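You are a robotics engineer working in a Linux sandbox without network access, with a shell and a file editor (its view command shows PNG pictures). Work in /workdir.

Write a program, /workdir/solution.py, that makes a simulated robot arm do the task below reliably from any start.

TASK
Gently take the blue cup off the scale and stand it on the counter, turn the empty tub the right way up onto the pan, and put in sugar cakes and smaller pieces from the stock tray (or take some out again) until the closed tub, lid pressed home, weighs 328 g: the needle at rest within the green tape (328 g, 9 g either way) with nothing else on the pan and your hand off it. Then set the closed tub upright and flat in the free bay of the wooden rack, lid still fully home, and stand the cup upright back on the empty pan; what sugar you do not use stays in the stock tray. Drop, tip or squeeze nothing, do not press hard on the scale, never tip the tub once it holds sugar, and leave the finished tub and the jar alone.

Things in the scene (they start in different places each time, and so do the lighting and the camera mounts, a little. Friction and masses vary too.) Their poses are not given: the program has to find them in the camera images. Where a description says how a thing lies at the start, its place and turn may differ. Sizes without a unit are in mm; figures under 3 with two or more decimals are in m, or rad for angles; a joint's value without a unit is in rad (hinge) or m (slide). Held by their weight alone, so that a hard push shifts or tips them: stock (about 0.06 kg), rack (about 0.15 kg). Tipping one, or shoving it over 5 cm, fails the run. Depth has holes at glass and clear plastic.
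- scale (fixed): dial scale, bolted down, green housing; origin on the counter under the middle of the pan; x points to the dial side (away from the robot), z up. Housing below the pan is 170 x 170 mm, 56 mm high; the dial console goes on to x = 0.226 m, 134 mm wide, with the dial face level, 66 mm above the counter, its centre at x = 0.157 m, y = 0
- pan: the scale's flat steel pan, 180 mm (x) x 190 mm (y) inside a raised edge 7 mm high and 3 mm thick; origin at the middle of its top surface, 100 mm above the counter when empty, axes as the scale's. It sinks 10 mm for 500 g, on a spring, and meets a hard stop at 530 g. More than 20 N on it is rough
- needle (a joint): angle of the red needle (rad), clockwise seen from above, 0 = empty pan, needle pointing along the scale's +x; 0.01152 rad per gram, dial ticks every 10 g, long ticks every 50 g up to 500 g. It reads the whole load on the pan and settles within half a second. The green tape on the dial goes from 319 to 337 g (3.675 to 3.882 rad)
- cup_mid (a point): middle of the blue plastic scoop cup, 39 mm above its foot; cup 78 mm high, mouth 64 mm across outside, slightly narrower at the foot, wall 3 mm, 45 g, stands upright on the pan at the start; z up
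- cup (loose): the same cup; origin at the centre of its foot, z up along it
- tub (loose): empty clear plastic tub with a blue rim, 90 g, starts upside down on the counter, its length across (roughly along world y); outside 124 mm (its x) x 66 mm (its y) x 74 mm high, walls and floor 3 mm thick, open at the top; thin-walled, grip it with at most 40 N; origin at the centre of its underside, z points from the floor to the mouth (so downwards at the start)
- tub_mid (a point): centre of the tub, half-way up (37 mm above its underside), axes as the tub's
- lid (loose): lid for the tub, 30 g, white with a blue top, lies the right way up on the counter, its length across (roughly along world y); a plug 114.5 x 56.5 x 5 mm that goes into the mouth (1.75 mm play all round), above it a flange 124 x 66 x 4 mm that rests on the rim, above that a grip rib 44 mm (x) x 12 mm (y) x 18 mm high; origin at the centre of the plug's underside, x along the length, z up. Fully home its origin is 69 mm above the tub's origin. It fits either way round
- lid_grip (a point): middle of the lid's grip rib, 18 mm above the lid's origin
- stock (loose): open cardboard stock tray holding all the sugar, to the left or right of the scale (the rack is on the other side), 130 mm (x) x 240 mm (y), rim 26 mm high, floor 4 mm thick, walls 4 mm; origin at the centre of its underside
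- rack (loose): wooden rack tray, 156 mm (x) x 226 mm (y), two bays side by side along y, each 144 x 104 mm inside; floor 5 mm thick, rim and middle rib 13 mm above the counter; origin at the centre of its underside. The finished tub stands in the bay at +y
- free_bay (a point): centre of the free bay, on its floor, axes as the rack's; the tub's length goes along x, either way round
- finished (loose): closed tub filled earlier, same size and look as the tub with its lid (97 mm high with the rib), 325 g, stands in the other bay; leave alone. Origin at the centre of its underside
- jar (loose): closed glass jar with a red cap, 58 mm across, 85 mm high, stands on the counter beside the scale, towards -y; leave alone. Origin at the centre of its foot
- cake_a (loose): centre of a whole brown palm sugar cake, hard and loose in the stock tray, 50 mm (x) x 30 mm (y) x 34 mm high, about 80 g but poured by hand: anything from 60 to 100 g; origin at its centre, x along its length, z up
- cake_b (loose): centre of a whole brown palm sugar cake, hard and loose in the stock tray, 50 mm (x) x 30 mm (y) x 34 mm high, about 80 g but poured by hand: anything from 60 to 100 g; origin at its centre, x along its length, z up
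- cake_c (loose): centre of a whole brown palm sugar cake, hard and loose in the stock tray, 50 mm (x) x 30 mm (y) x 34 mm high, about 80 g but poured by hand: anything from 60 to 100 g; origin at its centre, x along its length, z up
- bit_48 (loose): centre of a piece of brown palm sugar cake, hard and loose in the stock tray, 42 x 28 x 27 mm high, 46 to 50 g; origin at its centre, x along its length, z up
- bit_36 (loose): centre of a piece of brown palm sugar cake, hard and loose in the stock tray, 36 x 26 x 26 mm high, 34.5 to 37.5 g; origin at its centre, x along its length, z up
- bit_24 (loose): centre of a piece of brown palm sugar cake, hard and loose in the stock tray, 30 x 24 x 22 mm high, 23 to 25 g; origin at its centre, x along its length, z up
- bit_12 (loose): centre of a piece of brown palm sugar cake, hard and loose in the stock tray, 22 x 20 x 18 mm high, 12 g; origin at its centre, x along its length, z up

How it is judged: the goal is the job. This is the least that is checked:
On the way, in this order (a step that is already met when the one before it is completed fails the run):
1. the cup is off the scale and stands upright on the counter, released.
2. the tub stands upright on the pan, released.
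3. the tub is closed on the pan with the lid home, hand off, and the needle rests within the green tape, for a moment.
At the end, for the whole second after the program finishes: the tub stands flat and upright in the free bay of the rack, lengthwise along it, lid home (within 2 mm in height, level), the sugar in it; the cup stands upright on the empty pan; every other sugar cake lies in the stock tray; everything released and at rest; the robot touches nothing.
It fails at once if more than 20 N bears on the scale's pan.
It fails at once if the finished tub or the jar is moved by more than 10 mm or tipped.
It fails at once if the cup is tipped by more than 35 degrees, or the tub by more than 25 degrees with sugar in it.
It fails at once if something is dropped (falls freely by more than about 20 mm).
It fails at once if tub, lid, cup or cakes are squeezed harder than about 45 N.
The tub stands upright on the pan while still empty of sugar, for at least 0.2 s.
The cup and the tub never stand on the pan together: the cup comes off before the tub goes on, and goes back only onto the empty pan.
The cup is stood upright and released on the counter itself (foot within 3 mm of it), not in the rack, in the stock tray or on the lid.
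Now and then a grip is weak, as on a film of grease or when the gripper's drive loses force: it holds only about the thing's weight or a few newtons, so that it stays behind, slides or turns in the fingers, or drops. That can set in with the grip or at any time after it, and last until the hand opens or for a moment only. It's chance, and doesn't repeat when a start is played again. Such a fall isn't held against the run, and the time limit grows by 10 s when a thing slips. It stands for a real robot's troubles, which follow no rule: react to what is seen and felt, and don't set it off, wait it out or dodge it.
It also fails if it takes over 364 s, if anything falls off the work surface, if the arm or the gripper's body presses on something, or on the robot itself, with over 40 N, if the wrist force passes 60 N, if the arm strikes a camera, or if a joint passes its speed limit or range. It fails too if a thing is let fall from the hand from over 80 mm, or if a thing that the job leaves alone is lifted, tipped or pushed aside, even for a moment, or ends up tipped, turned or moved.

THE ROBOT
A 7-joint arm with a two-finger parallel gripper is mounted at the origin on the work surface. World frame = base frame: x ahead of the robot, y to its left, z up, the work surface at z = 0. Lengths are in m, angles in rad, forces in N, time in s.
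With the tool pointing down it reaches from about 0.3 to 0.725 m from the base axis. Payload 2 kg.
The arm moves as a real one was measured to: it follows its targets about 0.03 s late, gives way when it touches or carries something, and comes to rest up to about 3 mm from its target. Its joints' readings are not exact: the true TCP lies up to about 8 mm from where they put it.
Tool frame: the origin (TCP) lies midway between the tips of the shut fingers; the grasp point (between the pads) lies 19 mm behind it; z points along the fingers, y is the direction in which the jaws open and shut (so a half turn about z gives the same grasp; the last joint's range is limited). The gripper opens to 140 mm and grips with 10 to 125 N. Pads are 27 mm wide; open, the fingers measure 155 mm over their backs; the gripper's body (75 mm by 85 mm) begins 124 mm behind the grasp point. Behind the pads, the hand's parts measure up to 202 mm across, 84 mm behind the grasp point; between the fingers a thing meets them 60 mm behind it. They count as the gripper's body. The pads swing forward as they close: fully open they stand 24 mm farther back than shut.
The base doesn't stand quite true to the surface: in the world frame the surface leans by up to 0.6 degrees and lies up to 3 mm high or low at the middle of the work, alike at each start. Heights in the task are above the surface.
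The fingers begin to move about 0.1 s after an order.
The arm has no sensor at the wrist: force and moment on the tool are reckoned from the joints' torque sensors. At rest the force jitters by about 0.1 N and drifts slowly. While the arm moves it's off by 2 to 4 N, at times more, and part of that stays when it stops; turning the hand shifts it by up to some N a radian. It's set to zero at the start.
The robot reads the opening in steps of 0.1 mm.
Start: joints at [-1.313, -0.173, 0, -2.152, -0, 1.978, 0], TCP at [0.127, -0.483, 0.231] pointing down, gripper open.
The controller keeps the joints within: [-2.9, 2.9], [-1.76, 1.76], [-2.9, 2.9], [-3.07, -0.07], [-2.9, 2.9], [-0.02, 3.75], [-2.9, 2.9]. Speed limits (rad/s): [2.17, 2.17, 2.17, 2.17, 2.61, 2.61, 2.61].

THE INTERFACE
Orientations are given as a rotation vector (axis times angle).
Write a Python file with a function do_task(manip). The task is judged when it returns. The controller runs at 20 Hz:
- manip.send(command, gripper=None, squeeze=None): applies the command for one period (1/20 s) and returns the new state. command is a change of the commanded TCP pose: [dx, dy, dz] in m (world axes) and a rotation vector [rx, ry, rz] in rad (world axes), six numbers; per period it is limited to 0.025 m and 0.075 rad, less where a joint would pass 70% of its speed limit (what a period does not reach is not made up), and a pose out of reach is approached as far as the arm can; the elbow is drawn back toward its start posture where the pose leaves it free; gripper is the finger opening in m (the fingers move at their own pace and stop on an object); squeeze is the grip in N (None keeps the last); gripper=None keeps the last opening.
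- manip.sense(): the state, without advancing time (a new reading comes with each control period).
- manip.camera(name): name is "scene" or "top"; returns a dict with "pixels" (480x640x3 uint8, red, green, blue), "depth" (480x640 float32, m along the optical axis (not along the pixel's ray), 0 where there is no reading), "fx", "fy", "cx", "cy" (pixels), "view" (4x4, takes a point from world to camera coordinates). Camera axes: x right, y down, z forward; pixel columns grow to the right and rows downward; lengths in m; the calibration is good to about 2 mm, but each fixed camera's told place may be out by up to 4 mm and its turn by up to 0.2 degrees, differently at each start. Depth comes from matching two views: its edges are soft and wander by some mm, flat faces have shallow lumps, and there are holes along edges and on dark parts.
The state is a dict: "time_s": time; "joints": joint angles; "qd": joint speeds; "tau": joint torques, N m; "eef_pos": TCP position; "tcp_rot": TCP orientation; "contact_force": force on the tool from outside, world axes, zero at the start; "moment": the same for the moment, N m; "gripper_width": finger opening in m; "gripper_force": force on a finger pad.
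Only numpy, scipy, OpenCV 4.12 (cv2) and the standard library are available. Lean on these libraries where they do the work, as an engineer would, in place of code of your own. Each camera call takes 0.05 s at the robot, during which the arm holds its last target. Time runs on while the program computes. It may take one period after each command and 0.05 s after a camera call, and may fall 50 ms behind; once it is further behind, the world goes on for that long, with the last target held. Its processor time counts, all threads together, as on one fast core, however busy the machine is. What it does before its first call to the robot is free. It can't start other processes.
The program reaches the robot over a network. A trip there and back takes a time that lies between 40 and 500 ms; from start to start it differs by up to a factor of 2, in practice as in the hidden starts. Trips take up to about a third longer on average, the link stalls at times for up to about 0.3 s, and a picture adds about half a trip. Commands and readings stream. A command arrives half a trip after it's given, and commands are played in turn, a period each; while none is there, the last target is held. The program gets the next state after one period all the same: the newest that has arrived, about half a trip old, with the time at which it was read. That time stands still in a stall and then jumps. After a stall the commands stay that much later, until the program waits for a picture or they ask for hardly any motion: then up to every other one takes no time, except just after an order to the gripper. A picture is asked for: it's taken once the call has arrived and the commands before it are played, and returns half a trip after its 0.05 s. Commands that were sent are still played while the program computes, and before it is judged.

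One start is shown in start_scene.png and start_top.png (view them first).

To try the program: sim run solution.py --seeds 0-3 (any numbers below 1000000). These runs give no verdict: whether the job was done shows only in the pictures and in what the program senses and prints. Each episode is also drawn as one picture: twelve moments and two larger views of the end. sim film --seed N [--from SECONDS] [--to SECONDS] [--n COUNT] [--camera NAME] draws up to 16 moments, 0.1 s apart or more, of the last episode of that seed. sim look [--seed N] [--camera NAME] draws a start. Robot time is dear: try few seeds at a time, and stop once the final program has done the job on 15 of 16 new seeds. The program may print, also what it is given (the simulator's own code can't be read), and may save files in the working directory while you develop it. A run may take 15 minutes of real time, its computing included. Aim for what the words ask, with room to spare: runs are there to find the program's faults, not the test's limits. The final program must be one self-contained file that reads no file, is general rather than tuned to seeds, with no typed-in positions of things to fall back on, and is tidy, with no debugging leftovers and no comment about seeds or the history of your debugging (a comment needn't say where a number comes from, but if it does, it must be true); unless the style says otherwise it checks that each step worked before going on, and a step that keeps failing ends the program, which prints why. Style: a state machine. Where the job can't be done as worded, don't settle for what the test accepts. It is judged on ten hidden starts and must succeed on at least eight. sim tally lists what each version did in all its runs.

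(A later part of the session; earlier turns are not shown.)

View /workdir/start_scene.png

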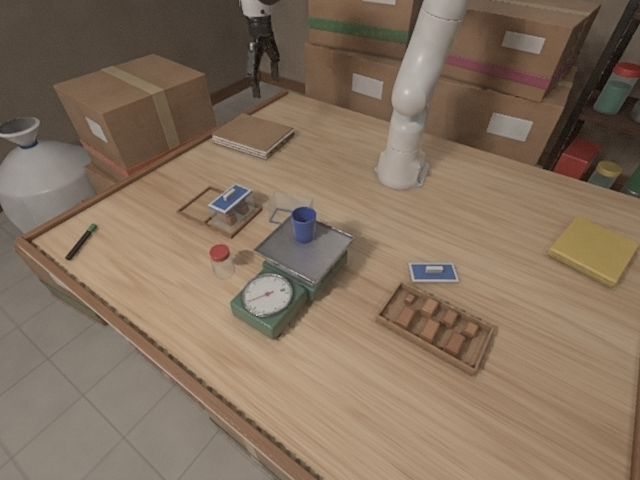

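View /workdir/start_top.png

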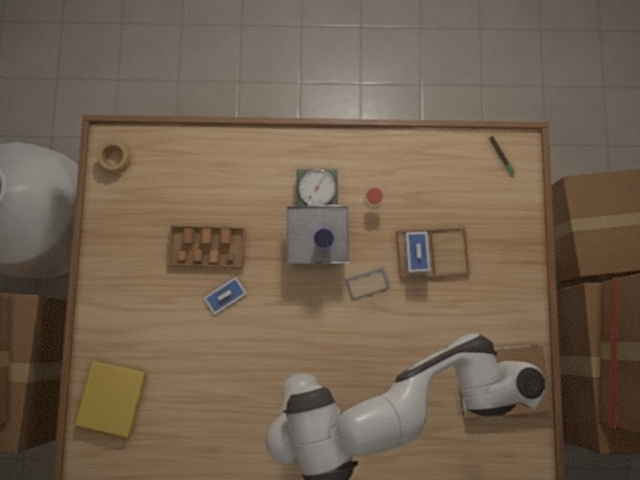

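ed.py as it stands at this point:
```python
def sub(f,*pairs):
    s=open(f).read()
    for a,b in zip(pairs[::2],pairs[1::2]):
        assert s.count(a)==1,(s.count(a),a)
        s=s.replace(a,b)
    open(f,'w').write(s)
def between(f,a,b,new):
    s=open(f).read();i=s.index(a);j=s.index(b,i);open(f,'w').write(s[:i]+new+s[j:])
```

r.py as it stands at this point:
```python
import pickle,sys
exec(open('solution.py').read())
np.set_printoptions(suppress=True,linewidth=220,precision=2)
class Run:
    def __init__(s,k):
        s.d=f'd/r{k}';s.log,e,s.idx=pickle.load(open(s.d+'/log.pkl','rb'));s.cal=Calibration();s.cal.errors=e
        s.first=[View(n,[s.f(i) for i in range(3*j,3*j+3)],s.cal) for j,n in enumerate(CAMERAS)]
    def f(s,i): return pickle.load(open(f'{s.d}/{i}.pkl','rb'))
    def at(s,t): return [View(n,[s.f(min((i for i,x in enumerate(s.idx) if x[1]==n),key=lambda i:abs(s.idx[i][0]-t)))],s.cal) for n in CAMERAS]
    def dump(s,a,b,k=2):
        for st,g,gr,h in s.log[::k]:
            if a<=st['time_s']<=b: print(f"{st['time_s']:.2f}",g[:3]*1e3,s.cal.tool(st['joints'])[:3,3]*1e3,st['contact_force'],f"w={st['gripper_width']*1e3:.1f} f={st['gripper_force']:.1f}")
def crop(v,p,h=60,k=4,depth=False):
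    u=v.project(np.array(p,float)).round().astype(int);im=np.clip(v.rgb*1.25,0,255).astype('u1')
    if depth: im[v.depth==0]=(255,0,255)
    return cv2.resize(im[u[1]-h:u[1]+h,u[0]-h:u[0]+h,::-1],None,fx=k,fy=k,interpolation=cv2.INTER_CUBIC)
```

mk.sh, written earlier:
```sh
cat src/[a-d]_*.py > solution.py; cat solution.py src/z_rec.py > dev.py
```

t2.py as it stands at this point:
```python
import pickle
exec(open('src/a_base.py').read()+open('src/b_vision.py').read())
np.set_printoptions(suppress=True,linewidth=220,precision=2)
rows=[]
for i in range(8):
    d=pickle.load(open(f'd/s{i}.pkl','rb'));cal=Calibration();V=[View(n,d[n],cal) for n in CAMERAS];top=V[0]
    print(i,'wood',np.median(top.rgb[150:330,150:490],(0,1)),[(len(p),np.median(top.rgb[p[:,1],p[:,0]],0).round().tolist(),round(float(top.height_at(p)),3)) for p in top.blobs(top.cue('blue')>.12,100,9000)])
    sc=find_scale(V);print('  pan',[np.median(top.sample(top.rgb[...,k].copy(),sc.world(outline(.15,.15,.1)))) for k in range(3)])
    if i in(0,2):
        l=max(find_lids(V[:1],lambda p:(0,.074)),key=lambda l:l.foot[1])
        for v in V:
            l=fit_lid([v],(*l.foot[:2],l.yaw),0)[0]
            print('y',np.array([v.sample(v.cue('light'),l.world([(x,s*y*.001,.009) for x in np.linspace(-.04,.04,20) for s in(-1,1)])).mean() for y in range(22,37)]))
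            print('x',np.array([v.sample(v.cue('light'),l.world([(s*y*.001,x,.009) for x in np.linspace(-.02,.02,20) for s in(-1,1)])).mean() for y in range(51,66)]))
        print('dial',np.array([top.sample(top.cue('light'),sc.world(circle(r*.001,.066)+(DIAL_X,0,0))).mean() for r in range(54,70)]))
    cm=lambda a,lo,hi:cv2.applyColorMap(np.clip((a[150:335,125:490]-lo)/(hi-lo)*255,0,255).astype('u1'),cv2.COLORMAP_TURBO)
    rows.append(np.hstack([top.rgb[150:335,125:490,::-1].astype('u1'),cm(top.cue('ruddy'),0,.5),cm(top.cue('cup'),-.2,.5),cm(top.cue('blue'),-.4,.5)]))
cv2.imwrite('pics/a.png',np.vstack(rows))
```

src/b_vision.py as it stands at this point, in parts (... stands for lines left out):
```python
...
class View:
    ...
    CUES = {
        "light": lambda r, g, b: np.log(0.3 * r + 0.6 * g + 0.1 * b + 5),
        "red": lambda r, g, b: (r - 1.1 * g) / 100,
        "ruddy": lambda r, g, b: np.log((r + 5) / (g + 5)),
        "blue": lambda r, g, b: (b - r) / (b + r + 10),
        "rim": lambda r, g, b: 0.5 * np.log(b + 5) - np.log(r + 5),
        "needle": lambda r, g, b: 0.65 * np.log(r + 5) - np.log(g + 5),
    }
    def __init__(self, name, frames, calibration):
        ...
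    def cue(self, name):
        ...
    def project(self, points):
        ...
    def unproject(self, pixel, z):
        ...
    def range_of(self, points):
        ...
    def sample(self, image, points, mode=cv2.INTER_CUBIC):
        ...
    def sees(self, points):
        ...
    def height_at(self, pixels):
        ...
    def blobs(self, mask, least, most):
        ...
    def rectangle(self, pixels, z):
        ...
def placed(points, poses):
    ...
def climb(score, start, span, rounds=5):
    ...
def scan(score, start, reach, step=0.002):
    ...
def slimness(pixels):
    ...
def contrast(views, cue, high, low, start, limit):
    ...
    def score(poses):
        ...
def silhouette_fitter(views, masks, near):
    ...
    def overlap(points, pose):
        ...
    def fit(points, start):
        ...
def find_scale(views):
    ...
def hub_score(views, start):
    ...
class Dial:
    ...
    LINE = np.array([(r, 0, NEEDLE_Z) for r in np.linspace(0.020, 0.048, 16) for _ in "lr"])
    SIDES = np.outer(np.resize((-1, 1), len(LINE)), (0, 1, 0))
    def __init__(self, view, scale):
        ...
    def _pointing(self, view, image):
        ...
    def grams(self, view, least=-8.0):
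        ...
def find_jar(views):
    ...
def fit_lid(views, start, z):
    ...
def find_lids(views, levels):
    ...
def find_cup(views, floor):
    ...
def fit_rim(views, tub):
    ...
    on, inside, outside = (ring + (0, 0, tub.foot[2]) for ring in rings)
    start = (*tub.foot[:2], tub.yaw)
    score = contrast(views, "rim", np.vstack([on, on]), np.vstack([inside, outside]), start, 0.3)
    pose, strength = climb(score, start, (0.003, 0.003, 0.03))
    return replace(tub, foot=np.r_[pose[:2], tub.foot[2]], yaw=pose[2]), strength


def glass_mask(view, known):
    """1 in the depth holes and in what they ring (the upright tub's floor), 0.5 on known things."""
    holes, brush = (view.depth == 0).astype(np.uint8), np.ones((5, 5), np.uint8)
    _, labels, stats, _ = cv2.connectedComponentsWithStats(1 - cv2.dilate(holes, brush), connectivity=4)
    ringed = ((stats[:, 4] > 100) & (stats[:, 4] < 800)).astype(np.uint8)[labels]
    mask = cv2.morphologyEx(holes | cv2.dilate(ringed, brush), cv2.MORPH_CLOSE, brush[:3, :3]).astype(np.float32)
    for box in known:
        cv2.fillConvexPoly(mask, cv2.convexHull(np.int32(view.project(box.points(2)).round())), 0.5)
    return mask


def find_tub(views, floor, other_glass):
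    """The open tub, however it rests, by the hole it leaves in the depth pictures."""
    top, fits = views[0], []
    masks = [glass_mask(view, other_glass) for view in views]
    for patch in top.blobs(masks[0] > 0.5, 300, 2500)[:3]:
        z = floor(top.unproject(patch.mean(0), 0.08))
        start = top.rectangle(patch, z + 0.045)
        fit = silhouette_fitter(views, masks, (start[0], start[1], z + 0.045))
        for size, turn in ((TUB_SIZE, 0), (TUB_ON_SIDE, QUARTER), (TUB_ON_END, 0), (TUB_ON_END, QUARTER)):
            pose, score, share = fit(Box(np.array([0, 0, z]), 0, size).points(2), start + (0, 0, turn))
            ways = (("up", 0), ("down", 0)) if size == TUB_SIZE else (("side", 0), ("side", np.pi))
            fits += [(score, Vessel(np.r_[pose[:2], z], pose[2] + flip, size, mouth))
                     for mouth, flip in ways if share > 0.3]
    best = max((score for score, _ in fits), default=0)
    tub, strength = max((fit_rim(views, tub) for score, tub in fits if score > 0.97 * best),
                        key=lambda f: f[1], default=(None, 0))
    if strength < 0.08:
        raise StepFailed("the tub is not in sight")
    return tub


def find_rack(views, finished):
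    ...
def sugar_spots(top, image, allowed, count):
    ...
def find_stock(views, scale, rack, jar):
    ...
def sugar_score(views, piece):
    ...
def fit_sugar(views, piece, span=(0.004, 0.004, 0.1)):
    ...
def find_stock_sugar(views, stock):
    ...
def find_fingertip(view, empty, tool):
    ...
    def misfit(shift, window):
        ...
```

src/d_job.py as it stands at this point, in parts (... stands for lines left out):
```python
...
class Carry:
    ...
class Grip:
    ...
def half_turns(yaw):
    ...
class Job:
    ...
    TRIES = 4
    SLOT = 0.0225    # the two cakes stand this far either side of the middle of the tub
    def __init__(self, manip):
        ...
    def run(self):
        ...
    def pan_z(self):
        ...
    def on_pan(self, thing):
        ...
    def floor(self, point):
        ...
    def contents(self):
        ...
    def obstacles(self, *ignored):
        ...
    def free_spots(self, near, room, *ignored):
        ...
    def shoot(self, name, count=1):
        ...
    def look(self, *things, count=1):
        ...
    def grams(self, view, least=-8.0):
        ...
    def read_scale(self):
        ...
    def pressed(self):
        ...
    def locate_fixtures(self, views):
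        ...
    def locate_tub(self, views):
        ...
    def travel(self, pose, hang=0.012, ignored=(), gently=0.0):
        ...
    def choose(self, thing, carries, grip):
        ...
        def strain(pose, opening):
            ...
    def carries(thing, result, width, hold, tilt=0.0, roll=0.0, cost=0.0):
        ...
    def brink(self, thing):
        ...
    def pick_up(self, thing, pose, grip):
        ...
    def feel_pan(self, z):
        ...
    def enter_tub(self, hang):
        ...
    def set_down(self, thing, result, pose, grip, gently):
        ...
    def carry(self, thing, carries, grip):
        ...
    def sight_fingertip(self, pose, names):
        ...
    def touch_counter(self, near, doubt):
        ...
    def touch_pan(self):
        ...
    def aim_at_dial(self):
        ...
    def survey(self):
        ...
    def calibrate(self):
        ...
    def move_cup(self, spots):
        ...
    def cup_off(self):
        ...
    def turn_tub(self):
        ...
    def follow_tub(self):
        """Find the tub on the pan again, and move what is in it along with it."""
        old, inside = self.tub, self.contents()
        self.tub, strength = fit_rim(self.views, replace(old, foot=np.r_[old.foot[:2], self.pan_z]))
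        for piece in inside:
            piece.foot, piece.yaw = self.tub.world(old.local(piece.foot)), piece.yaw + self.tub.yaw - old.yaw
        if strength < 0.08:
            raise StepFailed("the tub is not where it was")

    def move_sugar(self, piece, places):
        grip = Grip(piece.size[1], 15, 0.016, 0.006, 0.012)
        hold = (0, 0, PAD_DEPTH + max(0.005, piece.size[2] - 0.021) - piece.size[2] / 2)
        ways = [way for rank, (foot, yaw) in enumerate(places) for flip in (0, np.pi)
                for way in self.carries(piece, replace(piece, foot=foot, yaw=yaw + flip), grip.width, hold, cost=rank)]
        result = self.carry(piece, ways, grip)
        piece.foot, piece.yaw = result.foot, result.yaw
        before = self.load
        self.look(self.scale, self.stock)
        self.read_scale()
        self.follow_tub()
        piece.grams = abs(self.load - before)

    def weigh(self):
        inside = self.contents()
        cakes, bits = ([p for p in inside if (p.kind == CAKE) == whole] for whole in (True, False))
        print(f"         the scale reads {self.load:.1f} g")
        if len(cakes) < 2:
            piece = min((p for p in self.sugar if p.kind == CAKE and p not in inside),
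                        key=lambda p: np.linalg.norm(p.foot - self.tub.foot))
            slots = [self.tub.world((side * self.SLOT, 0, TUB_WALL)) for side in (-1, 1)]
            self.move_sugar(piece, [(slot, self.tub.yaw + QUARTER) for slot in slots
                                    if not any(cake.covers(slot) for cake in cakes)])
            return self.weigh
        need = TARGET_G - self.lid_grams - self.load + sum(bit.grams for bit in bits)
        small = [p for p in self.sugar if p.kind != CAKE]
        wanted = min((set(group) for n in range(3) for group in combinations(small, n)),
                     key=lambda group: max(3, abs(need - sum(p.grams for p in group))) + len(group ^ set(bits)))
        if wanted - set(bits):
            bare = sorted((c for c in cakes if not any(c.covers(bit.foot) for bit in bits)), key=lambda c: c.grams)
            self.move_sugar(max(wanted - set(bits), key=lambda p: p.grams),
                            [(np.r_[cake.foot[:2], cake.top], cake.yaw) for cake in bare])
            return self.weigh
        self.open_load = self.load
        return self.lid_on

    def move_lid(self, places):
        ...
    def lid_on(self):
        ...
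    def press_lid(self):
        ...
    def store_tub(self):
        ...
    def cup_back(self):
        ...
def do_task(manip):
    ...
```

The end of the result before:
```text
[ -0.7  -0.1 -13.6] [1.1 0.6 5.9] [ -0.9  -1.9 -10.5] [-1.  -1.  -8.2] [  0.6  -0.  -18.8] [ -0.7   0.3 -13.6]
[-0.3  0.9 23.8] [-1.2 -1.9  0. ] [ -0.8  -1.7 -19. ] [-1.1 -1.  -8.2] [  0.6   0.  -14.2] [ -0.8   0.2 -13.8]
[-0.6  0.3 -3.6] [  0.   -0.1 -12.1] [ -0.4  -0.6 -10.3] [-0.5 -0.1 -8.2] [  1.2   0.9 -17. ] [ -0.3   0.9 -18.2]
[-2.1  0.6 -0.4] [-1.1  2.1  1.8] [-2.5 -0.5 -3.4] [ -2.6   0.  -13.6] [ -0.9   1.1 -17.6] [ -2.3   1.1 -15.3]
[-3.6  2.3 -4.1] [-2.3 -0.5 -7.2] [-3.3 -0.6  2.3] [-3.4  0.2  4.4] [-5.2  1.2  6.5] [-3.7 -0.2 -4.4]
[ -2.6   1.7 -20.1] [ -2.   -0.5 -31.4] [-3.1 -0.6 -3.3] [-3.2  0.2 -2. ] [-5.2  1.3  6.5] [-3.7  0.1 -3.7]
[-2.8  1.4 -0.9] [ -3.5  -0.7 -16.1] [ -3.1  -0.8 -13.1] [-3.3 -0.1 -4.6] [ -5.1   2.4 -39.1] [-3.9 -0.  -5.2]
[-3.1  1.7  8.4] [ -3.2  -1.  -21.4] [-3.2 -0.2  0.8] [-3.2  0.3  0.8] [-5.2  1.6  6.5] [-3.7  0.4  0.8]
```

```bash
cd /workdir; python3 - <<'E'
from ed import *
f='src/b_vision.py'
sub(f,'def glass_mask(','''def fit_mouth(views, tub):
    """The pose of the upright tub, closely enough for the lid.

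    From above the rim shows as a blue line; from the side it is the rim's dark
    faces towards the camera that stand out.
    """
    def rings(drop, gap, shift):
        on, inside, outside = (outline(tub.size[0] - TUB_WALL, tub.size[1] - TUB_WALL, tub.top - drop, grow, (48, 24))
                               + shift for grow in (0, -gap, gap))
        return np.vstack([on, on]), np.vstack([inside, outside])

    (top, scene), start = views, (*tub.foot[:2], tub.yaw)
    facing = np.sign(tub.local(scene.unproject(scene.project(tub.foot), tub.top))) * (TUB_WALL / 2, TUB_WALL / 2, 0)
    above = contrast([top], "blue", *rings(0.002, 0.007, 0), start, 0.1)
    aside = contrast([scene], "rim", *rings(0.003, 0.005, facing), start, 0.4)
    pose, strength = climb(lambda p: above(p) + 0.5 * aside(p), scan(above, start, 0.012), (0.002, 0.002, 0.06), 6)
    if strength < 0.2:
        raise StepFailed("the tub's rim is not in sight")
    return replace(tub, foot=np.r_[pose[:2], tub.foot[2]], yaw=pose[2])


def glass_mask(''')
sub('src/d_job.py','self.tub, strength = fit_rim(self.views, replace(old','self.tub = fit_mouth(self.views, replace(old','''        if strength < 0.08:
            raise StepFailed("the tub is not where it was")
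''','','''        self.follow_tub()
        piece.grams''','        piece.grams','''    def weigh(self):
''','''    def weigh(self):
        self.follow_tub()
''')
E
sh mk.sh; time sim run dev.py --seeds 1-4
```

```text
seed 1: ran (293.07 s, 1.21 s of it while the program computed)
  peaks (forces smoothed over 0.04 s; joint_speed as a share of its limit): {'wrist_N': 19.73, 'joint_speed': 0.57}
  printed:
      0.0 s  survey
      2.9 s  calibrate
          . read_scale [46.5 47.1]
          . feel_pan 0.5
          . locate_tub [368.8 205.4   0. ] moved [ 5.8 -7.4  0. ] -0.01 down
          . locate_tub [369.1 205.6   0. ] moved [0.4 0.2 0. ] 0.011 down
          . calibrate [ 0.3 -0.1] [0.1 0.2] [0.] [-0.1  0. ] [0.  0.2] [-0.1 -0.1] [-0.   0.1] [0.1] [0.1 0.1] [0.1] [0.  0.2] [0.  0.1] [0.1] [-0.6 -0.2] [-0.8 -0.8]
            [-1.5  6.9 -0.2 -3.2 -3.8 -3.1  0.  -3.6 -0.1 -8.4] [(12, -34, -76), (24, -41, 80), (36, -39, 28), (48, -34, -24), (80, 29, -54), (80, 27, 5), (80, 27, 65)]
     47.6 s  cup_off
          . grip t=56.7 w=61.4 f=20.1 err=[-0.1 -0.1  0.2]
          . read_scale [ 2.2 -0.4]
     68.2 s  turn_tub
          . grip t=78.0 w=65.8 f=10.6 err=[ 0.  -0.  -0.6]
     85.6 s  turn_tub failed: it slipped out of the fingers
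     85.6 s  turn_tub
          . grip t=96.2 w=65.6 f=25.4 err=[-0.1 -0.1 -0.8]
          . read_scale [ 1.3 -0.3]
          . locate_tub [342.  259.2   0. ] moved [ 2.  -0.8  0. ] 0.007 side
    109.4 s  turn_tub
          . grip t=118.2 w=65.7 f=25.6 err=[-0.  -0.1  0. ]
          . feel_pan -2.3
          . read_scale [90.8 91.9]
          . locate_tub [533.7 118.7  98.2] moved [ 0.8  0.4 -1.8] 0.002 up
    132.9 s  weigh
          . follow_tub [532.  117.7  98.2] moved [-1.7 -1.   0. ] 0.002 up
             the scale reads 91.3 g
          . grip t=141.5 w=29.2 f=17.3 err=[-0.1  0.3 -0.1]
          . feel_pan 0.3
          . read_scale [177.1 178.7]
    156.1 s  weigh
          . follow_tub [531.9 118.   96.4] moved [-0.2  0.3 -1.7] 0.003 up
             the scale reads 177.9 g
          . grip t=164.8 w=29.2 f=17.3 err=[-0.4  0.2  0.5]
          . feel_pan -0.1
          . read_scale [237.6 240.3]
    179.5 s  weigh
          . follow_tub [531.7 118.1  95.2] moved [-0.1  0.1 -1.2] -0.006 up
             the scale reads 239.0 g
          . grip t=187.5 w=27.2 f=17.2 err=[-0.2  0.1  0.6]
          . feel_pan -1.2
          . read_scale [286.4 286.5]
    202.9 s  weigh
          . follow_tub [531.8 118.3  94.3] moved [ 0.1  0.2 -0.9] 0.001 up
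             the scale reads 286.4 g
          . grip t=210.4 w=19.0 f=16.6 err=[-0.  -0.2  0. ]
          . feel_pan -0.1
          . read_scale [297.8 299.3]
    225.1 s  weigh
          . follow_tub [531.9 118.1  94. ] moved [ 0.1 -0.1 -0.2] -0.003 up
             the scale reads 298.5 g
    225.1 s  lid_on
          . grip t=234.1 w=10.8 f=20.6 err=[-0.2  0.1  0. ]
          . feel_pan -0.3
    243.0 s  press_lid
          . feel_pan 1.0
             the lid stands 0.0 mm above home
          . read_scale [328.7 328. ]
             the closed tub weighs 328.3 g
    250.3 s  store_tub
          . grip t=257.9 w=65.3 f=32.2 err=[-1.5 -0.3 -0.2]
          . read_scale [ 1.3 -0.3]
    270.6 s  cup_back
          . grip t=278.7 w=61.4 f=20.2 err=[-0.4 -0.  -0. ]
          . feel_pan -0.1
          . read_scale [47.4 46.7]
    Done.
    d/r102077
seed 2: ran (274.26 s, 1.38 s of it while the program computed)
  peaks (forces smoothed over 0.04 s; joint_speed as a share of its limit): {'wrist_N': 13.67, 'joint_speed': 0.53}
  printed:
      0.0 s  survey
      2.8 s  calibrate
          . read_scale [45.5 44.8]
          . feel_pan 0.2
          . locate_tub [ 306.  -298.1    0. ] moved [-4.5  0.6  0. ] 0.001 down
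          . locate_tub [ 306.3 -298.1    0. ] moved [0.3 0.1 0. ] -0.002 down
          . calibrate [ 0.1 -0.1] [0.1 0.2] [0.2] [-0.2 -0. ] [0.  0.3] [-0.   0.1] [ 0.1 -0.1] [0.2] [-0.1  0.1] [-0.] [-0.   0.1] [ 0. -0.] [-0.1] [-0.8 -0.4]
            [-2.3  5.7  0.4 -3.8 -3.4 -2.1  0.  -3.2  0.1 -8. ] [(12, -32, -72), (24, -31, 83), (36, -31, 31), (48, -30, -21), (80, 33, -53), (80, 34, 3), (80, 32, 65)]
     51.3 s  cup_off
          . grip t=58.8 w=62.4 f=20.2 err=[ 0.2 -0.2  0.4]
          . read_scale [-0.9 -1. ]
     70.2 s  turn_tub
          . grip t=80.0 w=65.6 f=25.6 err=[-0.3  0.8 -0.8]
          . read_scale [ 0.2 -1.1]
          . locate_tub [ 299.6 -259.3    0. ] moved [-0.4  0.7  0. ] -0.033 side
     92.9 s  turn_tub
          . grip t=104.0 w=65.7 f=25.7 err=[-0.1  1.2 -0.5]
          . feel_pan -0.5
          . read_scale [90.7 89.5]
          . locate_tub [523.7  61.   98.2] moved [ 0.7  1.  -1.8] 0.006 up
    117.1 s  weigh
          . follow_tub [521.5  59.6  98.2] moved [-2.2 -1.4  0. ] -0.002 up
             the scale reads 90.1 g
          . grip t=126.2 w=29.2 f=17.3 err=[ 0.2 -0.1  0.3]
          . feel_pan 3.1
          . read_scale [157.  156.1]
    140.6 s  weigh
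          . follow_tub [521.4  59.7  96.9] moved [-0.   0.2 -1.3] -0.003 up
             the scale reads 156.5 g
          . grip t=148.7 w=29.2 f=17.2 err=[ 0.4 -0.  -0.3]
          . feel_pan -0.0
          . read_scale [224.2 224.1]
    162.8 s  weigh
          . follow_tub [521.3  59.4  95.5] moved [-0.2 -0.3 -1.4] 0.002 up
             the scale reads 224.1 g
          . grip t=169.2 w=27.2 f=17.2 err=[ 0.3 -0.   0.4]
          . feel_pan -1.1
          . read_scale [272.1 270.8]
    182.7 s  weigh
          . follow_tub [521.4  59.5  94.6] moved [ 0.1  0.1 -0.9] 0.006 up
             the scale reads 271.4 g
          . grip t=190.6 w=23.1 f=16.9 err=[ 0.  -0.  -0.1]
          . feel_pan -0.2
          . read_scale [295.  296.1]
    204.3 s  weigh
          . follow_tub [521.6  59.6  94.1] moved [ 0.3  0.1 -0.5] -0.007 up
             the scale reads 295.5 g
    204.3 s  lid_on
          . grip t=212.4 w=10.8 f=20.7 err=[-0.3 -0.3 -0.3]
          . feel_pan 3.9
          . feel_pan -0.8
    225.3 s  press_lid
          . feel_pan 0.9
             the lid stands -0.0 mm above home
          . read_scale [324.5 326.6]
             the closed tub weighs 325.6 g
    233.1 s  store_tub
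          . grip t=239.0 w=65.3 f=32.2 err=[-0.1 -0.1 -0. ]
          . read_scale [ 0.1 -1.2]
    251.5 s  cup_back
          . grip t=260.7 w=62.3 f=20.3 err=[-0.7 -0.3 -0.4]
          . feel_pan 0.2
          . read_scale [45.7 44.4]
    Done.
    d/r224162
seed 3: ran (164.4 s, 1.39 s of it while the program computed)
  peaks (forces smoothed over 0.04 s; joint_speed as a share of its limit): {'wrist_N': 6.83, 'joint_speed': 0.56}
  printed:
      0.0 s  survey
      1.8 s  calibrate
          . read_scale [46.1 45.7]
          . feel_pan 0.6
          . locate_tub [397.2 157.5   0. ] moved [-0.6  3.7  0. ] 0.001 down
          . locate_tub [397.1 157.4   0. ] moved [-0.1 -0.1  0. ] -0.002 down
          . calibrate [ 0.1 -0.1] [-0.  0.] [0.1] [-0. -0.] [0.  0.2] [-0. -0.] [-0.   0.1] [0.1] [0.1 0. ] [0.] [-0.1  0. ] [-0.1 -0.1] [-0.2] [-0.4  0.1]
            [-1.4  5.   0.1 -4.8 -4.1 -1.7  0.  -3.3 -0.  -7.6] [(12, -30, -71), (24, -29, 82), (36, -29, 30), (48, -27, -22), (80, 35, -56), (80, 34, 4), (80, 35, 62)]
     42.3 s  cup_off
          . grip t=50.5 w=63.4 f=20.2 err=[ 0.1 -0.2  0.5]
          . read_scale [-0.2 -0.3]
     60.1 s  turn_tub
          . grip t=68.7 w=65.6 f=25.6 err=[ 0.2 -0.2 -0.6]
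          . read_scale [ 0.3 -0.1]
          . locate_tub [341.1 159.6   0. ] moved [ 1.1 -0.4  0. ] 0.039 side
     81.1 s  turn_tub
          . grip t=89.3 w=65.8 f=25.7 err=[-0.5 -0.6 -0.1]
          . feel_pan -0.7
          . read_scale [89.8 89.7]
          . locate_tub [523.1  -6.4  98.2] moved [-0.1  2.5 -1.8] 0.018 up
    102.8 s  weigh
          . follow_tub [521.1  -8.2  98.2] moved [-2.  -1.8  0. ] -0.009 up
             the scale reads 89.8 g
          . grip t=111.1 w=29.2 f=17.3 err=[ 0.1 -0.1  0.3]
          . feel_pan -0.6
          . read_scale [155.5 157.3]
    123.8 s  weigh
          . follow_tub [521.   -8.2  96.9] moved [-0.1  0.  -1.3] -0.002 up
             the scale reads 156.4 g
          . grip t=130.8 w=29.3 f=16.8 err=[ 0.  -0.3 -0.3]
          . feel_pan 0.1
          . read_scale [245.  247.4]
    143.5 s  weigh
          . follow_tub [520.8  -7.9  95.1] moved [-0.1  0.3 -1.8] -0.002 up
             the scale reads 246.2 g
          . grip t=150.5 w=27.3 f=16.2 err=[-0.2  0.   0.1]
          . feel_pan -1.0
          . read_scale [293.7 296.1]
    162.8 s  weigh
          . follow_tub [520.9  -7.9  94.1] moved [ 0.1 -0.  -1. ] -0.002 up
             the scale reads 294.9 g
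    162.8 s  lid_on
    162.8 s  lid_on failed: the hand cannot get at it
    162.8 s  lid_on
    162.8 s  lid_on failed: the hand cannot get at it
    162.8 s  lid_on
    162.8 s  lid_on failed: the hand cannot get at it
    162.8 s  lid_on
    162.8 s  lid_on failed: the hand cannot get at it
    Giving up: lid_on failed 4 times, last because the hand cannot get at it.
    d/r5280
seed 4: ran (266.04 s, 1.62 s of it while the program computed)
  peaks (forces smoothed over 0.04 s; joint_speed as a share of its limit): {'wrist_N': 12.6, 'joint_speed': 0.57}
  printed:
      0.0 s  survey
      1.9 s  calibrate
          . read_scale [47.6 47.1]
          . feel_pan 1.1
          . locate_tub [410.2 203.1   0. ] moved [ 1.2 -2.7  0. ] 0.014 down
          . locate_tub [410.3 203.    0. ] moved [ 0.1 -0.1  0. ] 0.002 down
          . calibrate [ 0.2 -0.3] [-0.   0.1] [0.1] [-0.1  0. ] [0.1 0.2] [ 0.1 -0. ] [ 0.1 -0. ] [0.] [0.  0.2] [0.1] [-0.3  0.2] [-0.1 -0.1] [-0.1] [-0.3 -0.3] [0. 0.]
            [-4.   4.8  2.7 -4.9 -4.  -2.1  0.  -3.1  0.  -8.4] [(12, -40, -78), (24, -39, 78), (36, -38, 26), (48, -36, -26), (80, 27, -59), (80, 25, 1), (80, 24, 60)]
     50.6 s  cup_off
          . grip t=58.6 w=63.2 f=20.2 err=[ 0.2 -0.1  0.4]
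          . read_scale [ 0.2 -2.4]
     68.7 s  turn_tub
          . grip t=79.3 w=65.7 f=25.4 err=[-0.1 -0.2  0.3]
          . read_scale [ 0.2 -2.4]
     91.7 s  turn_tub failed: the tub is not in sight
     91.7 s  turn_tub
          . grip t=101.5 w=65.6 f=25.6 err=[-0.5  0.  -0.4]
          . feel_pan 0.2
          . read_scale [89.  88.1]
          . locate_tub [556.4  38.6  98.2] moved [ 1.5  2.1 -1.8] 0.003 up
    114.3 s  weigh
          . follow_tub [554.1  37.1  98.2] moved [-2.3 -1.4  0. ] 0.001 up
             the scale reads 88.5 g
          . grip t=121.0 w=29.3 f=15.9 err=[ 0.  -0.5  0.2]
          . feel_pan -0.2
          . read_scale [182.4 184.5]
    134.2 s  weigh
          . follow_tub [554.4  37.2  96.3] moved [ 0.3  0.1 -1.9] -0.006 up
             the scale reads 183.5 g
          . grip t=141.1 w=29.2 f=17.4 err=[ 0.1 -0.2  0.1]
          . feel_pan 0.0
          . read_scale [283.1 282.8]
    154.8 s  weigh
          . follow_tub [554.4  37.4  94.3] moved [ 0.   0.2 -2. ] 0.0 up
             the scale reads 283.0 g
          . grip t=161.9 w=19.0 f=16.6 err=[-0.  -0.2 -0.3]
          . feel_pan -0.2
          . read_scale [294.1 295.2]
    173.9 s  weigh
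          . follow_tub [554.6  37.3  94.1] moved [ 0.2 -0.1 -0.2] 0.0 up
             the scale reads 294.6 g
    173.9 s  lid_on
          . grip t=181.4 w=10.8 f=20.6 err=[-0.4  0.1  0.1]
          . feel_pan 0.1
    188.9 s  press_lid
          . feel_pan 0.7
             the lid stands -0.1 mm above home
          . read_scale [323.4 326.3]
             the closed tub weighs 324.8 g
    195.1 s  store_tub
          . grip t=205.2 w=65.3 f=32.2 err=[-0.1 -0.2  0.1]
          . read_scale [-0.3 -2.4]
    217.2 s  store_tub failed: the cup is not in sight
    217.2 s  store_tub
          . grip t=224.5 w=65.3 f=32.2 err=[ 0.2 -0.1 -0.2]
          . read_scale [ 0.4 -2.2]
    233.1 s  store_tub failed: the cup is not in sight
    233.1 s  store_tub
          . grip t=240.1 w=65.5 f=22.8 err=[ 0.2 -0.1 -0.2]
          . read_scale [ 0.3 -2.4]
    248.6 s  store_tub failed: the cup is not in sight
    248.6 s  store_tub
          . grip t=255.6 w=65.3 f=32.1 err=[ 0.3 -0.6 -0.1]
          . read_scale [ 0.7 -2.2]
    264.3 s  store_tub failed: the cup is not in sight
    Giving up: store_tub failed 4 times, last because the cup is not in sight.
    d/r17092
seed 1 drawn, picture: /workdir/pics/film_18_1.png
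seed 2 drawn, picture: /workdir/pics/film_18_2.png
seed 3 drawn, picture: /workdir/pics/film_18_3.png
seed 4 drawn, picture: /workdir/pics/film_18_4.png
4 run

real	4m52.734s
user	0m0.034s
sys	0m0.004s
```

View /workdir/pics/film_18_1.png

```bash
cd /workdir; cat > grips.py <<'E'
from r import *
for k in sys.argv[1:]:
    R=Run(k);seg=[]
    for st,g,gr,h in R.log+[(None,0,0,None)]:
        if h is not None: seg.append((st['time_s'],st['gripper_width']*1e3,st['gripper_force'],gr[1]))
        elif seg:
            a=np.array(seg);seg=[]
            if a[:,2].min()<.93*a[0,3] or np.ptp(a[:,1])>.5: print(k,f"t={a[0,0]:.1f}-{a[-1,0]:.1f} sq={a[0,3]}",' '.join(f"{w:.1f}/{f:.0f}" for t,w,f,_ in a[::4]))
E
python3 grips.py 102077 224162 5280 17092; python3 - <<'E'
from r import *
R=Run(102077);R.dump(77,79.5,2);R.dump(255.5,258.5,4)
R=Run(17092);R.dump(239,240.6,2)
rows=[]
for t,p in((91.6,(.35,.18,.05)),(217,(.35,-.1,.03))):
    V=R.at(t);rows.append(np.hstack([crop(v,p,55,4,d) for v in V for d in(0,1)]))
cv2.imwrite('pics/a.png',np.vstack(rows))
R=Run(5280);sc=find_scale(R.first);l=min(find_lids(R.first,lambda p:(0,.074)),key=lambda l:l.top);print(sc.local(l.foot)*1e3,l.yaw-sc.yaw)
E
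```

View /workdir/pics/a.png

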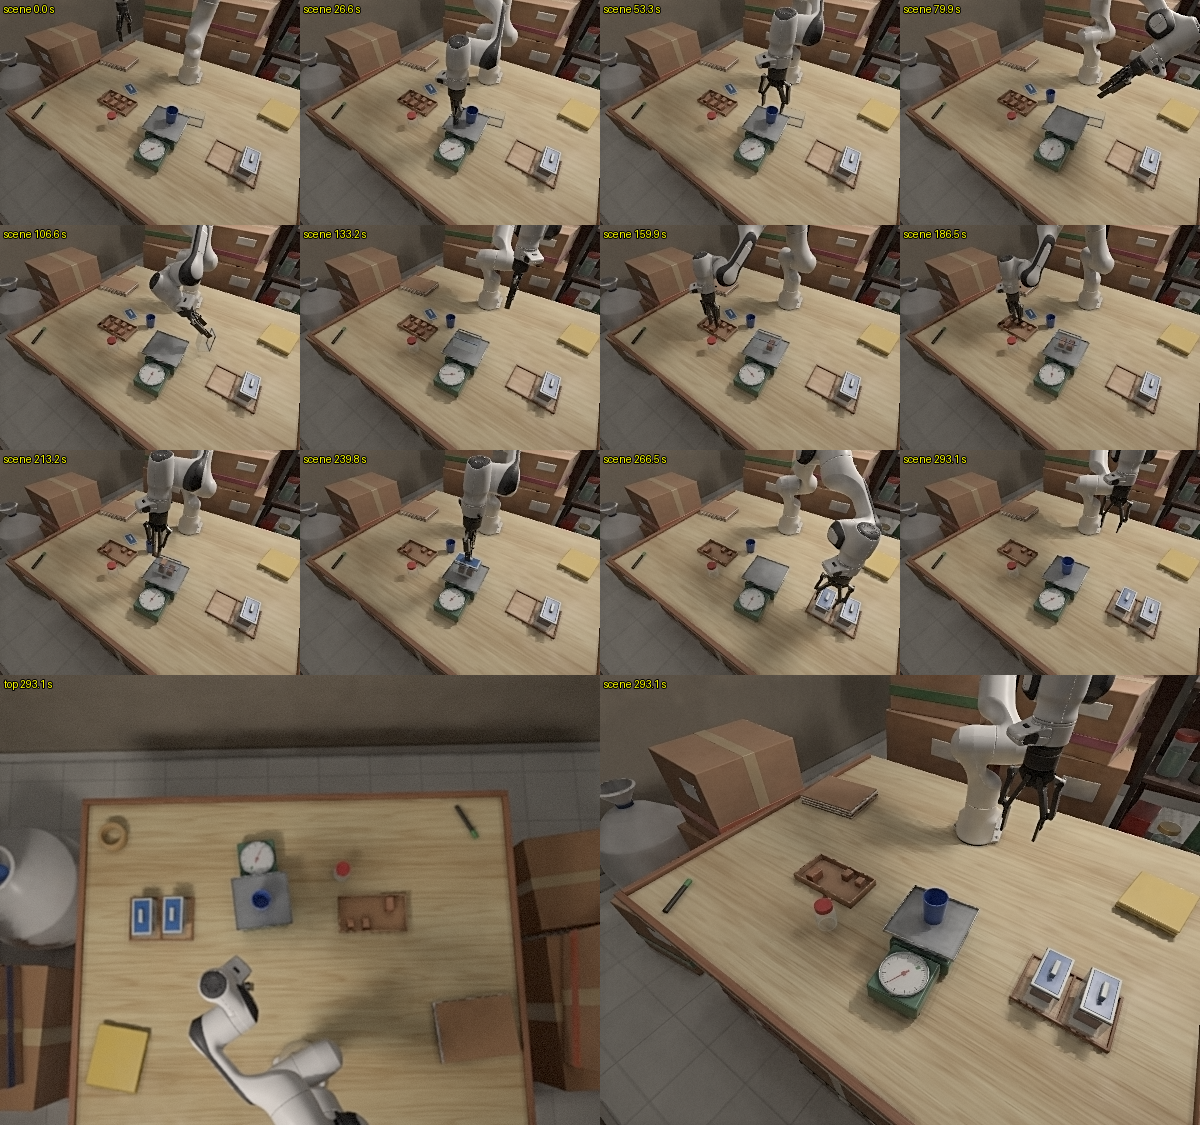

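```text
102077 t=78.0-85.6 sq=25.0 65.9/7 65.9/6 65.9/6 65.9/4 65.7/6 55.3/0 54.0/0 54.0/0 54.0/0 54.0/0 54.0/0 54.0/0 54.0/0 54.0/0 54.0/0 54.0/0 54.0/0 54.0/0 54.0/0 54.0/0 54.0/0 54.0/2 54.0/3 54.0/3 54.0/3 54.0/3 54.0/3 54.0/5 54.0/5 54.0/6 54.0/6 54.0/6 54.0/7 54.0/8 54.0/8 54.0/8 54.0/9 54.0/9
224162 t=126.2-135.5 sq=15.0 29.2/17 29.2/17 29.7/7 29.0/20 29.0/20 29.0/20 29.0/20 29.0/20 29.0/20 29.0/20 29.0/20 29.0/20 29.0/20 29.0/20 29.0/20 29.0/20 29.0/20 29.0/20 29.0/20 29.0/20 29.0/20 29.0/20 29.0/20 29.0/20 29.0/20 29.0/20 29.0/20 29.0/20 29.0/20 29.0/20 29.0/20 29.0/20 29.0/20 29.0/20 29.0/20 29.0/20 29.0/20 29.0/20 29.0/20
17092 t=240.2-244.2 sq=30.0 65.6/19 65.6/18 65.6/17 65.6/14 65.4/18 65.4/18 65.4/18 65.4/18 65.4/20 65.4/20 65.4/20 65.5/18 65.5/18 65.5/18 65.5/18 65.5/18 65.5/18 65.5/18 65.5/18 65.5/18 65.6/18
77.08 [372.21 193.73  33.74] [372.21 193.67  34.14] [-6.58 11.45 -4.99] w=90.0 f=0.0
77.17 [372.21 193.73  33.74] [372.24 193.68  34.21] [-6.56 11.18 -5.01] w=90.0 f=0.0
77.23 [372.21 193.73  33.74] [372.26 193.69  34.24] [-6.53 11.58 -4.9 ] w=90.0 f=0.0
77.37 [372.21 193.73  33.74] [372.28 193.72  34.29] [-6.36 11.55 -5.07] w=84.6 f=0.0
77.45 [372.21 193.73  33.74] [372.25 193.71  34.29] [-6.57 11.65 -5.05] w=80.1 f=0.0
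77.54 [372.21 193.73  33.74] [372.26 193.69  34.3 ] [-6.7  11.57 -4.64] w=75.1 f=0.0
77.67 [372.21 193.73  33.74] [372.21 193.67  34.31] [-7.02 11.01 -3.8 ] w=66.4 f=0.3
77.77 [372.21 193.73  33.74] [372.23 193.8   34.43] [-7.75 11.04 -6.14] w=65.6 f=25.3
77.87 [372.21 193.73  33.74] [372.23 193.79  34.41] [-7.69 11.23 -6.73] w=65.6 f=25.3
77.97 [372.21 193.73  33.74] [372.19 193.78  34.38] [-7.59 11.09 -6.77] w=65.8 f=10.6
78.06 [372.21 193.73  33.99] [372.23 193.73  34.4 ] [-7.69 10.97 -6.7 ] w=65.9 f=6.0
78.17 [372.21 193.73  38.5 ] [372.2  193.72  34.38] [-7.63 10.83 -6.72] w=65.9 f=5.8
78.28 [372.21 193.73  47.79] [372.23 193.73  34.38] [-7.64 10.83 -6.75] w=65.9 f=5.8
78.38 [372.21 193.73  56.2 ] [372.22 193.74  34.41] [-7.7  10.79 -6.89] w=65.9 f=5.8
78.46 [372.21 193.73  62.7 ] [372.23 193.72  34.48] [-7.9  10.65 -6.95] w=65.9 f=5.8
78.58 [372.21 193.73  74.79] [372.83 194.09  38.77] [-7.59 12.33 -9.27] w=65.9 f=4.9
78.68 [372.21 193.73  95.73] [373.4  194.53  51.86] [-7.72 12.39 -7.58] w=65.9 f=3.0
78.72 [372.21 193.73 123.19] [373.43 194.83  55.92] [-7.76 11.35 -5.28] w=65.8 f=4.2
78.86 [372.21 193.73 152.98] [373.36 194.83  65.62] [-6.64 11.6  -7.54] w=65.7 f=5.8
78.97 [372.21 193.73 180.37] [373.92 194.    77.45] [ -6.19  11.52 -11.39] w=65.3 f=5.8
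79.08 [372.19 193.79 201.19] [375.27 194.94 106.61] [-6.   12.43 -9.85] w=54.0 f=0.0
79.17 [372.06 194.14 213.13] [375.69 195.64 137.72] [-6.49 11.25 -5.72] w=54.0 f=0.0
79.26 [371.73 194.98 216.87] [375.3  195.12 165.94] [-5.52 11.67 -5.8 ] w=54.0 f=0.0
79.38 [371.15 196.47 217.  ] [375.43 195.12 195.61] [-6.41 12.45 -5.96] w=54.0 f=0.0
79.47 [370.27 198.67 217.  ] [375.51 195.76 209.03] [-7.35 10.94 -4.26] w=54.0 f=0.0
255.58 [530.73 117.15 127.43] [530.06 117.09 127.68] [0.73 0.7  3.21] w=90.0 f=0.0
255.77 [530.73 117.15 127.43] [530.43 117.16 126.92] [0.03 0.85 1.35] w=90.0 f=0.0
255.97 [530.73 117.15 127.43] [530.42 117.18 126.91] [-0.5   1.    0.96] w=90.0 f=0.0
256.14 [530.73 117.15 127.43] [530.4  117.19 126.89] [-0.51  0.91  0.78] w=90.0 f=0.0
256.35 [530.73 117.15 127.43] [530.39 117.23 126.89] [-0.36  0.8   0.61] w=90.0 f=0.0
256.56 [530.73 117.15 127.43] [530.86 117.21 127.06] [-0.12  0.86 -0.35] w=90.0 f=0.0
256.77 [530.73 117.15 127.43] [530.94 117.23 127.13] [ 0.06  0.43 -0.08] w=90.0 f=0.0
256.95 [530.73 117.15 127.43] [530.95 117.26 127.13] [ 0.15  0.54 -0.06] w=90.0 f=0.0
257.12 [530.73 117.15 127.43] [530.94 117.27 127.12] [-0.03  0.6  -0.22] w=90.0 f=0.0
257.38 [530.73 117.15 127.43] [530.91 117.28 127.11] [-0.64  0.87 -0.71] w=75.1 f=0.0
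257.55 [530.73 117.15 127.43] [532.22 117.42 127.63] [ 0.71  0.5  -1.52] w=65.4 f=19.9
257.77 [530.73 117.15 127.43] [532.26 117.45 127.68] [-0.08  0.61 -0.1 ] w=65.3 f=32.2
257.96 [530.73 117.15 127.43] [532.27 117.45 127.71] [0.05 0.52 0.08] w=65.3 f=32.2
258.18 [530.73 117.15 136.54] [532.25 117.45 127.67] [-0.16  0.5   0.13] w=65.3 f=32.2
258.38 [530.73 117.15 153.44] [532.35 117.47 128.17] [-0.19  0.59 -1.11] w=65.3 f=32.1
239.02 [515.32 350.1   39.  ] [515.29 350.42  38.98] [ 5.34 -0.14  0.53] w=90.0 f=0.0
239.11 [515.32 350.1   39.  ] [515.3  350.39  38.99] [ 5.4  -0.15  0.7 ] w=90.0 f=0.0
239.18 [515.32 350.1   39.  ] [515.27 350.44  38.99] [ 5.39 -0.38  0.39] w=90.0 f=0.0
239.32 [515.32 350.1   39.  ] [515.26 350.47  38.99] [ 5.49 -0.3   0.89] w=90.0 f=0.0
239.42 [515.32 350.1   39.  ] [515.22 350.47  38.96] [ 5.67 -0.53  1.08] w=87.2 f=0.0
239.51 [515.32 350.1   39.  ] [515.24 350.46  38.97] [ 5.53 -0.45  1.09] w=81.4 f=0.0
239.60 [515.32 350.1   39.  ] [515.25 350.48  38.99] [ 5.14 -0.57  1.15] w=75.7 f=0.0
239.70 [515.32 350.1   39.  ] [515.23 350.49  38.98] [ 5.16 -0.49  1.29] w=69.6 f=0.0
239.78 [515.32 350.1   39.  ] [515.33 350.26  39.05] [ 1.29 -3.63 18.16] w=65.5 f=21.3
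239.92 [515.32 350.1   39.  ] [515.11 350.26  39.18] [ 5.54 -1.74 -0.82] w=65.3 f=32.2
240.01 [515.32 350.1   39.  ] [515.12 350.25  39.18] [ 5.31 -2.09 -0.07] w=65.3 f=32.3
240.10 [515.32 350.1   39.  ] [515.1  350.23  39.16] [ 5.5  -1.58 -1.74] w=65.5 f=22.8
240.21 [515.32 350.1   39.26] [515.09 350.24  39.16] [ 5.15 -1.57 -1.6 ] w=65.6 f=18.0
240.32 [515.32 350.1   43.76] [515.08 350.25  39.15] [ 5.17 -1.55 -1.76] w=65.6 f=17.9
240.41 [515.32 350.1   53.06] [515.09 350.25  39.15] [ 5.15 -1.5  -1.7 ] w=65.6 f=17.9
240.51 [515.32 350.1   61.52] [515.55 350.47  40.9 ] [ 5.79 -1.17 -4.25] w=65.6 f=17.5
[-117.56 -107.92    0.  ] -1.2885739720376914
```

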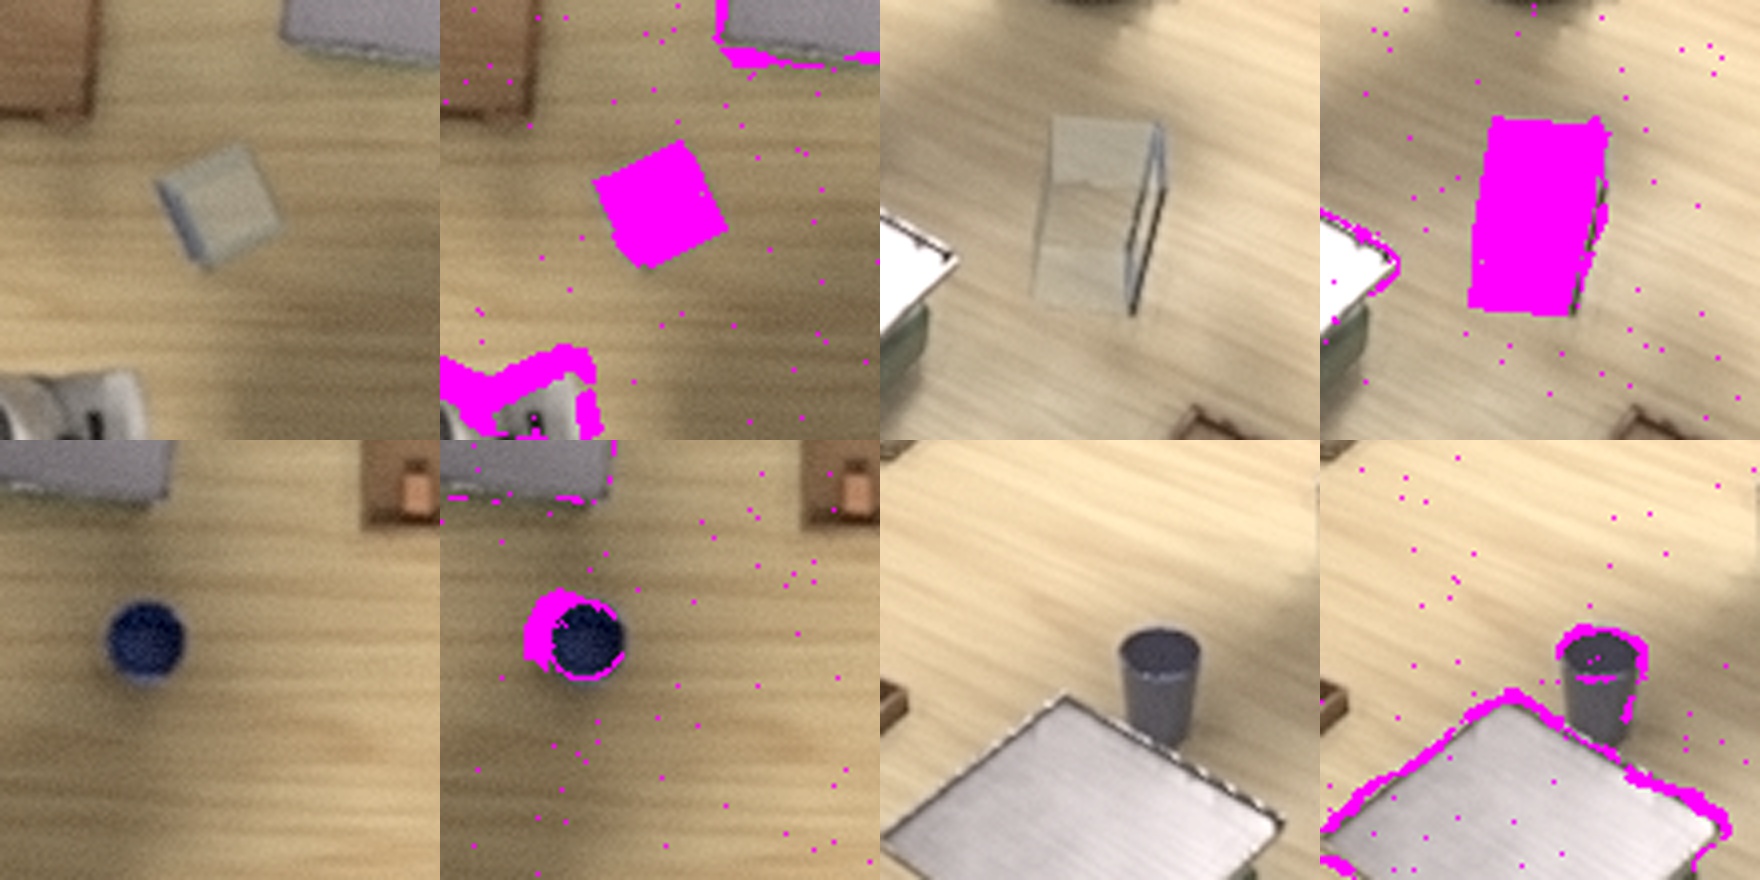

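```bash
cd /workdir; python3 - <<'E'
import r
from r import *
R=Run(17092);sc=find_scale(R.first)
sf=r.silhouette_fitter
def sf2(*a):
    f=sf(*a)
    def g(*b):
        o=f(*b);print('  sil',o);return o
    return g
r.silhouette_fitter=sf2
fr=r.fit_rim
def fr2(*a):
    o=fr(*a);print('  rim',o,[fr([v],a[1])[1] for v in a[0]]);return o
r.fit_rim=fr2
for f in(lambda:find_cup(R.at(217),lambda p:.1*sc.covers(p)),lambda:find_cup(R.at(217)[:1],lambda p:.1*sc.covers(p)),lambda:find_tub(R.at(91.6),lambda p:.1*sc.covers(p),[Box(sc.world((DIAL_X,0,0)),sc.yaw,CONSOLE_SIZE)])):
    try: print(f())
    except StepFailed as e: print(e)
E
```

```text
  sil (array([ 0.36, -0.04,  0.  ]), np.float64(175.91079711914062), np.float64(0.19809395282678874))
the cup is not in sight
  sil (array([ 0.36, -0.04,  0.08]), np.float64(182.1230010986328), np.float64(0.5516653084137111))
Vessel(foot=array([ 0.36, -0.04,  0.  ]), yaw=0.0, size=(0.064, 0.064, 0.078), mouth='up')
  sil (array([ 0.36,  0.18, -1.18]), np.float64(731.97216796875), np.float64(0.28878993334301517))
  sil (array([0.36, 0.18, 0.4 ]), np.float64(672.736328125), np.float64(0.2570536293967487))
  sil (array([ 0.36,  0.18, -1.09]), np.float64(2019.25537109375), np.float64(0.96677334865846))
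  sil (array([0.36, 0.18, 0.59]), np.float64(1859.761962890625), np.float64(0.8986614056701979))
  sil (array([ 0.2 ,  0.29, -1.48]), np.float64(-1080.325439453125), np.float64(-0.43769537514756507))
  sil (array([0.2 , 0.29, 0.18]), np.float64(-1014.0332641601562), np.float64(-0.3967933650335394))
  sil (array([ 0.2 ,  0.31, -1.5 ]), np.float64(-991.268310546875), np.float64(-0.4891371476645487))
  sil (array([0.2 , 0.32, 0.06]), np.float64(-948.1255493164062), np.float64(-0.48441376145185844))
  rim (Vessel(foot=array([0.36, 0.18, 0.  ]), yaw=np.float64(-1.1115074379894614), size=(0.074, 0.066, 0.124), mouth='side'), np.float64(0.018476715311408043)) [np.float64(0.035072315484285355), np.float64(0.008033648133277893)]
  rim (Vessel(foot=array([0.36, 0.18, 0.  ]), yaw=np.float64(2.058043340600332), size=(0.074, 0.066, 0.124), mouth='side'), np.float64(0.05362305790185928)) [np.float64(0.035720303654670715), np.float64(0.09344353526830673)]
the tub is not in sight
```

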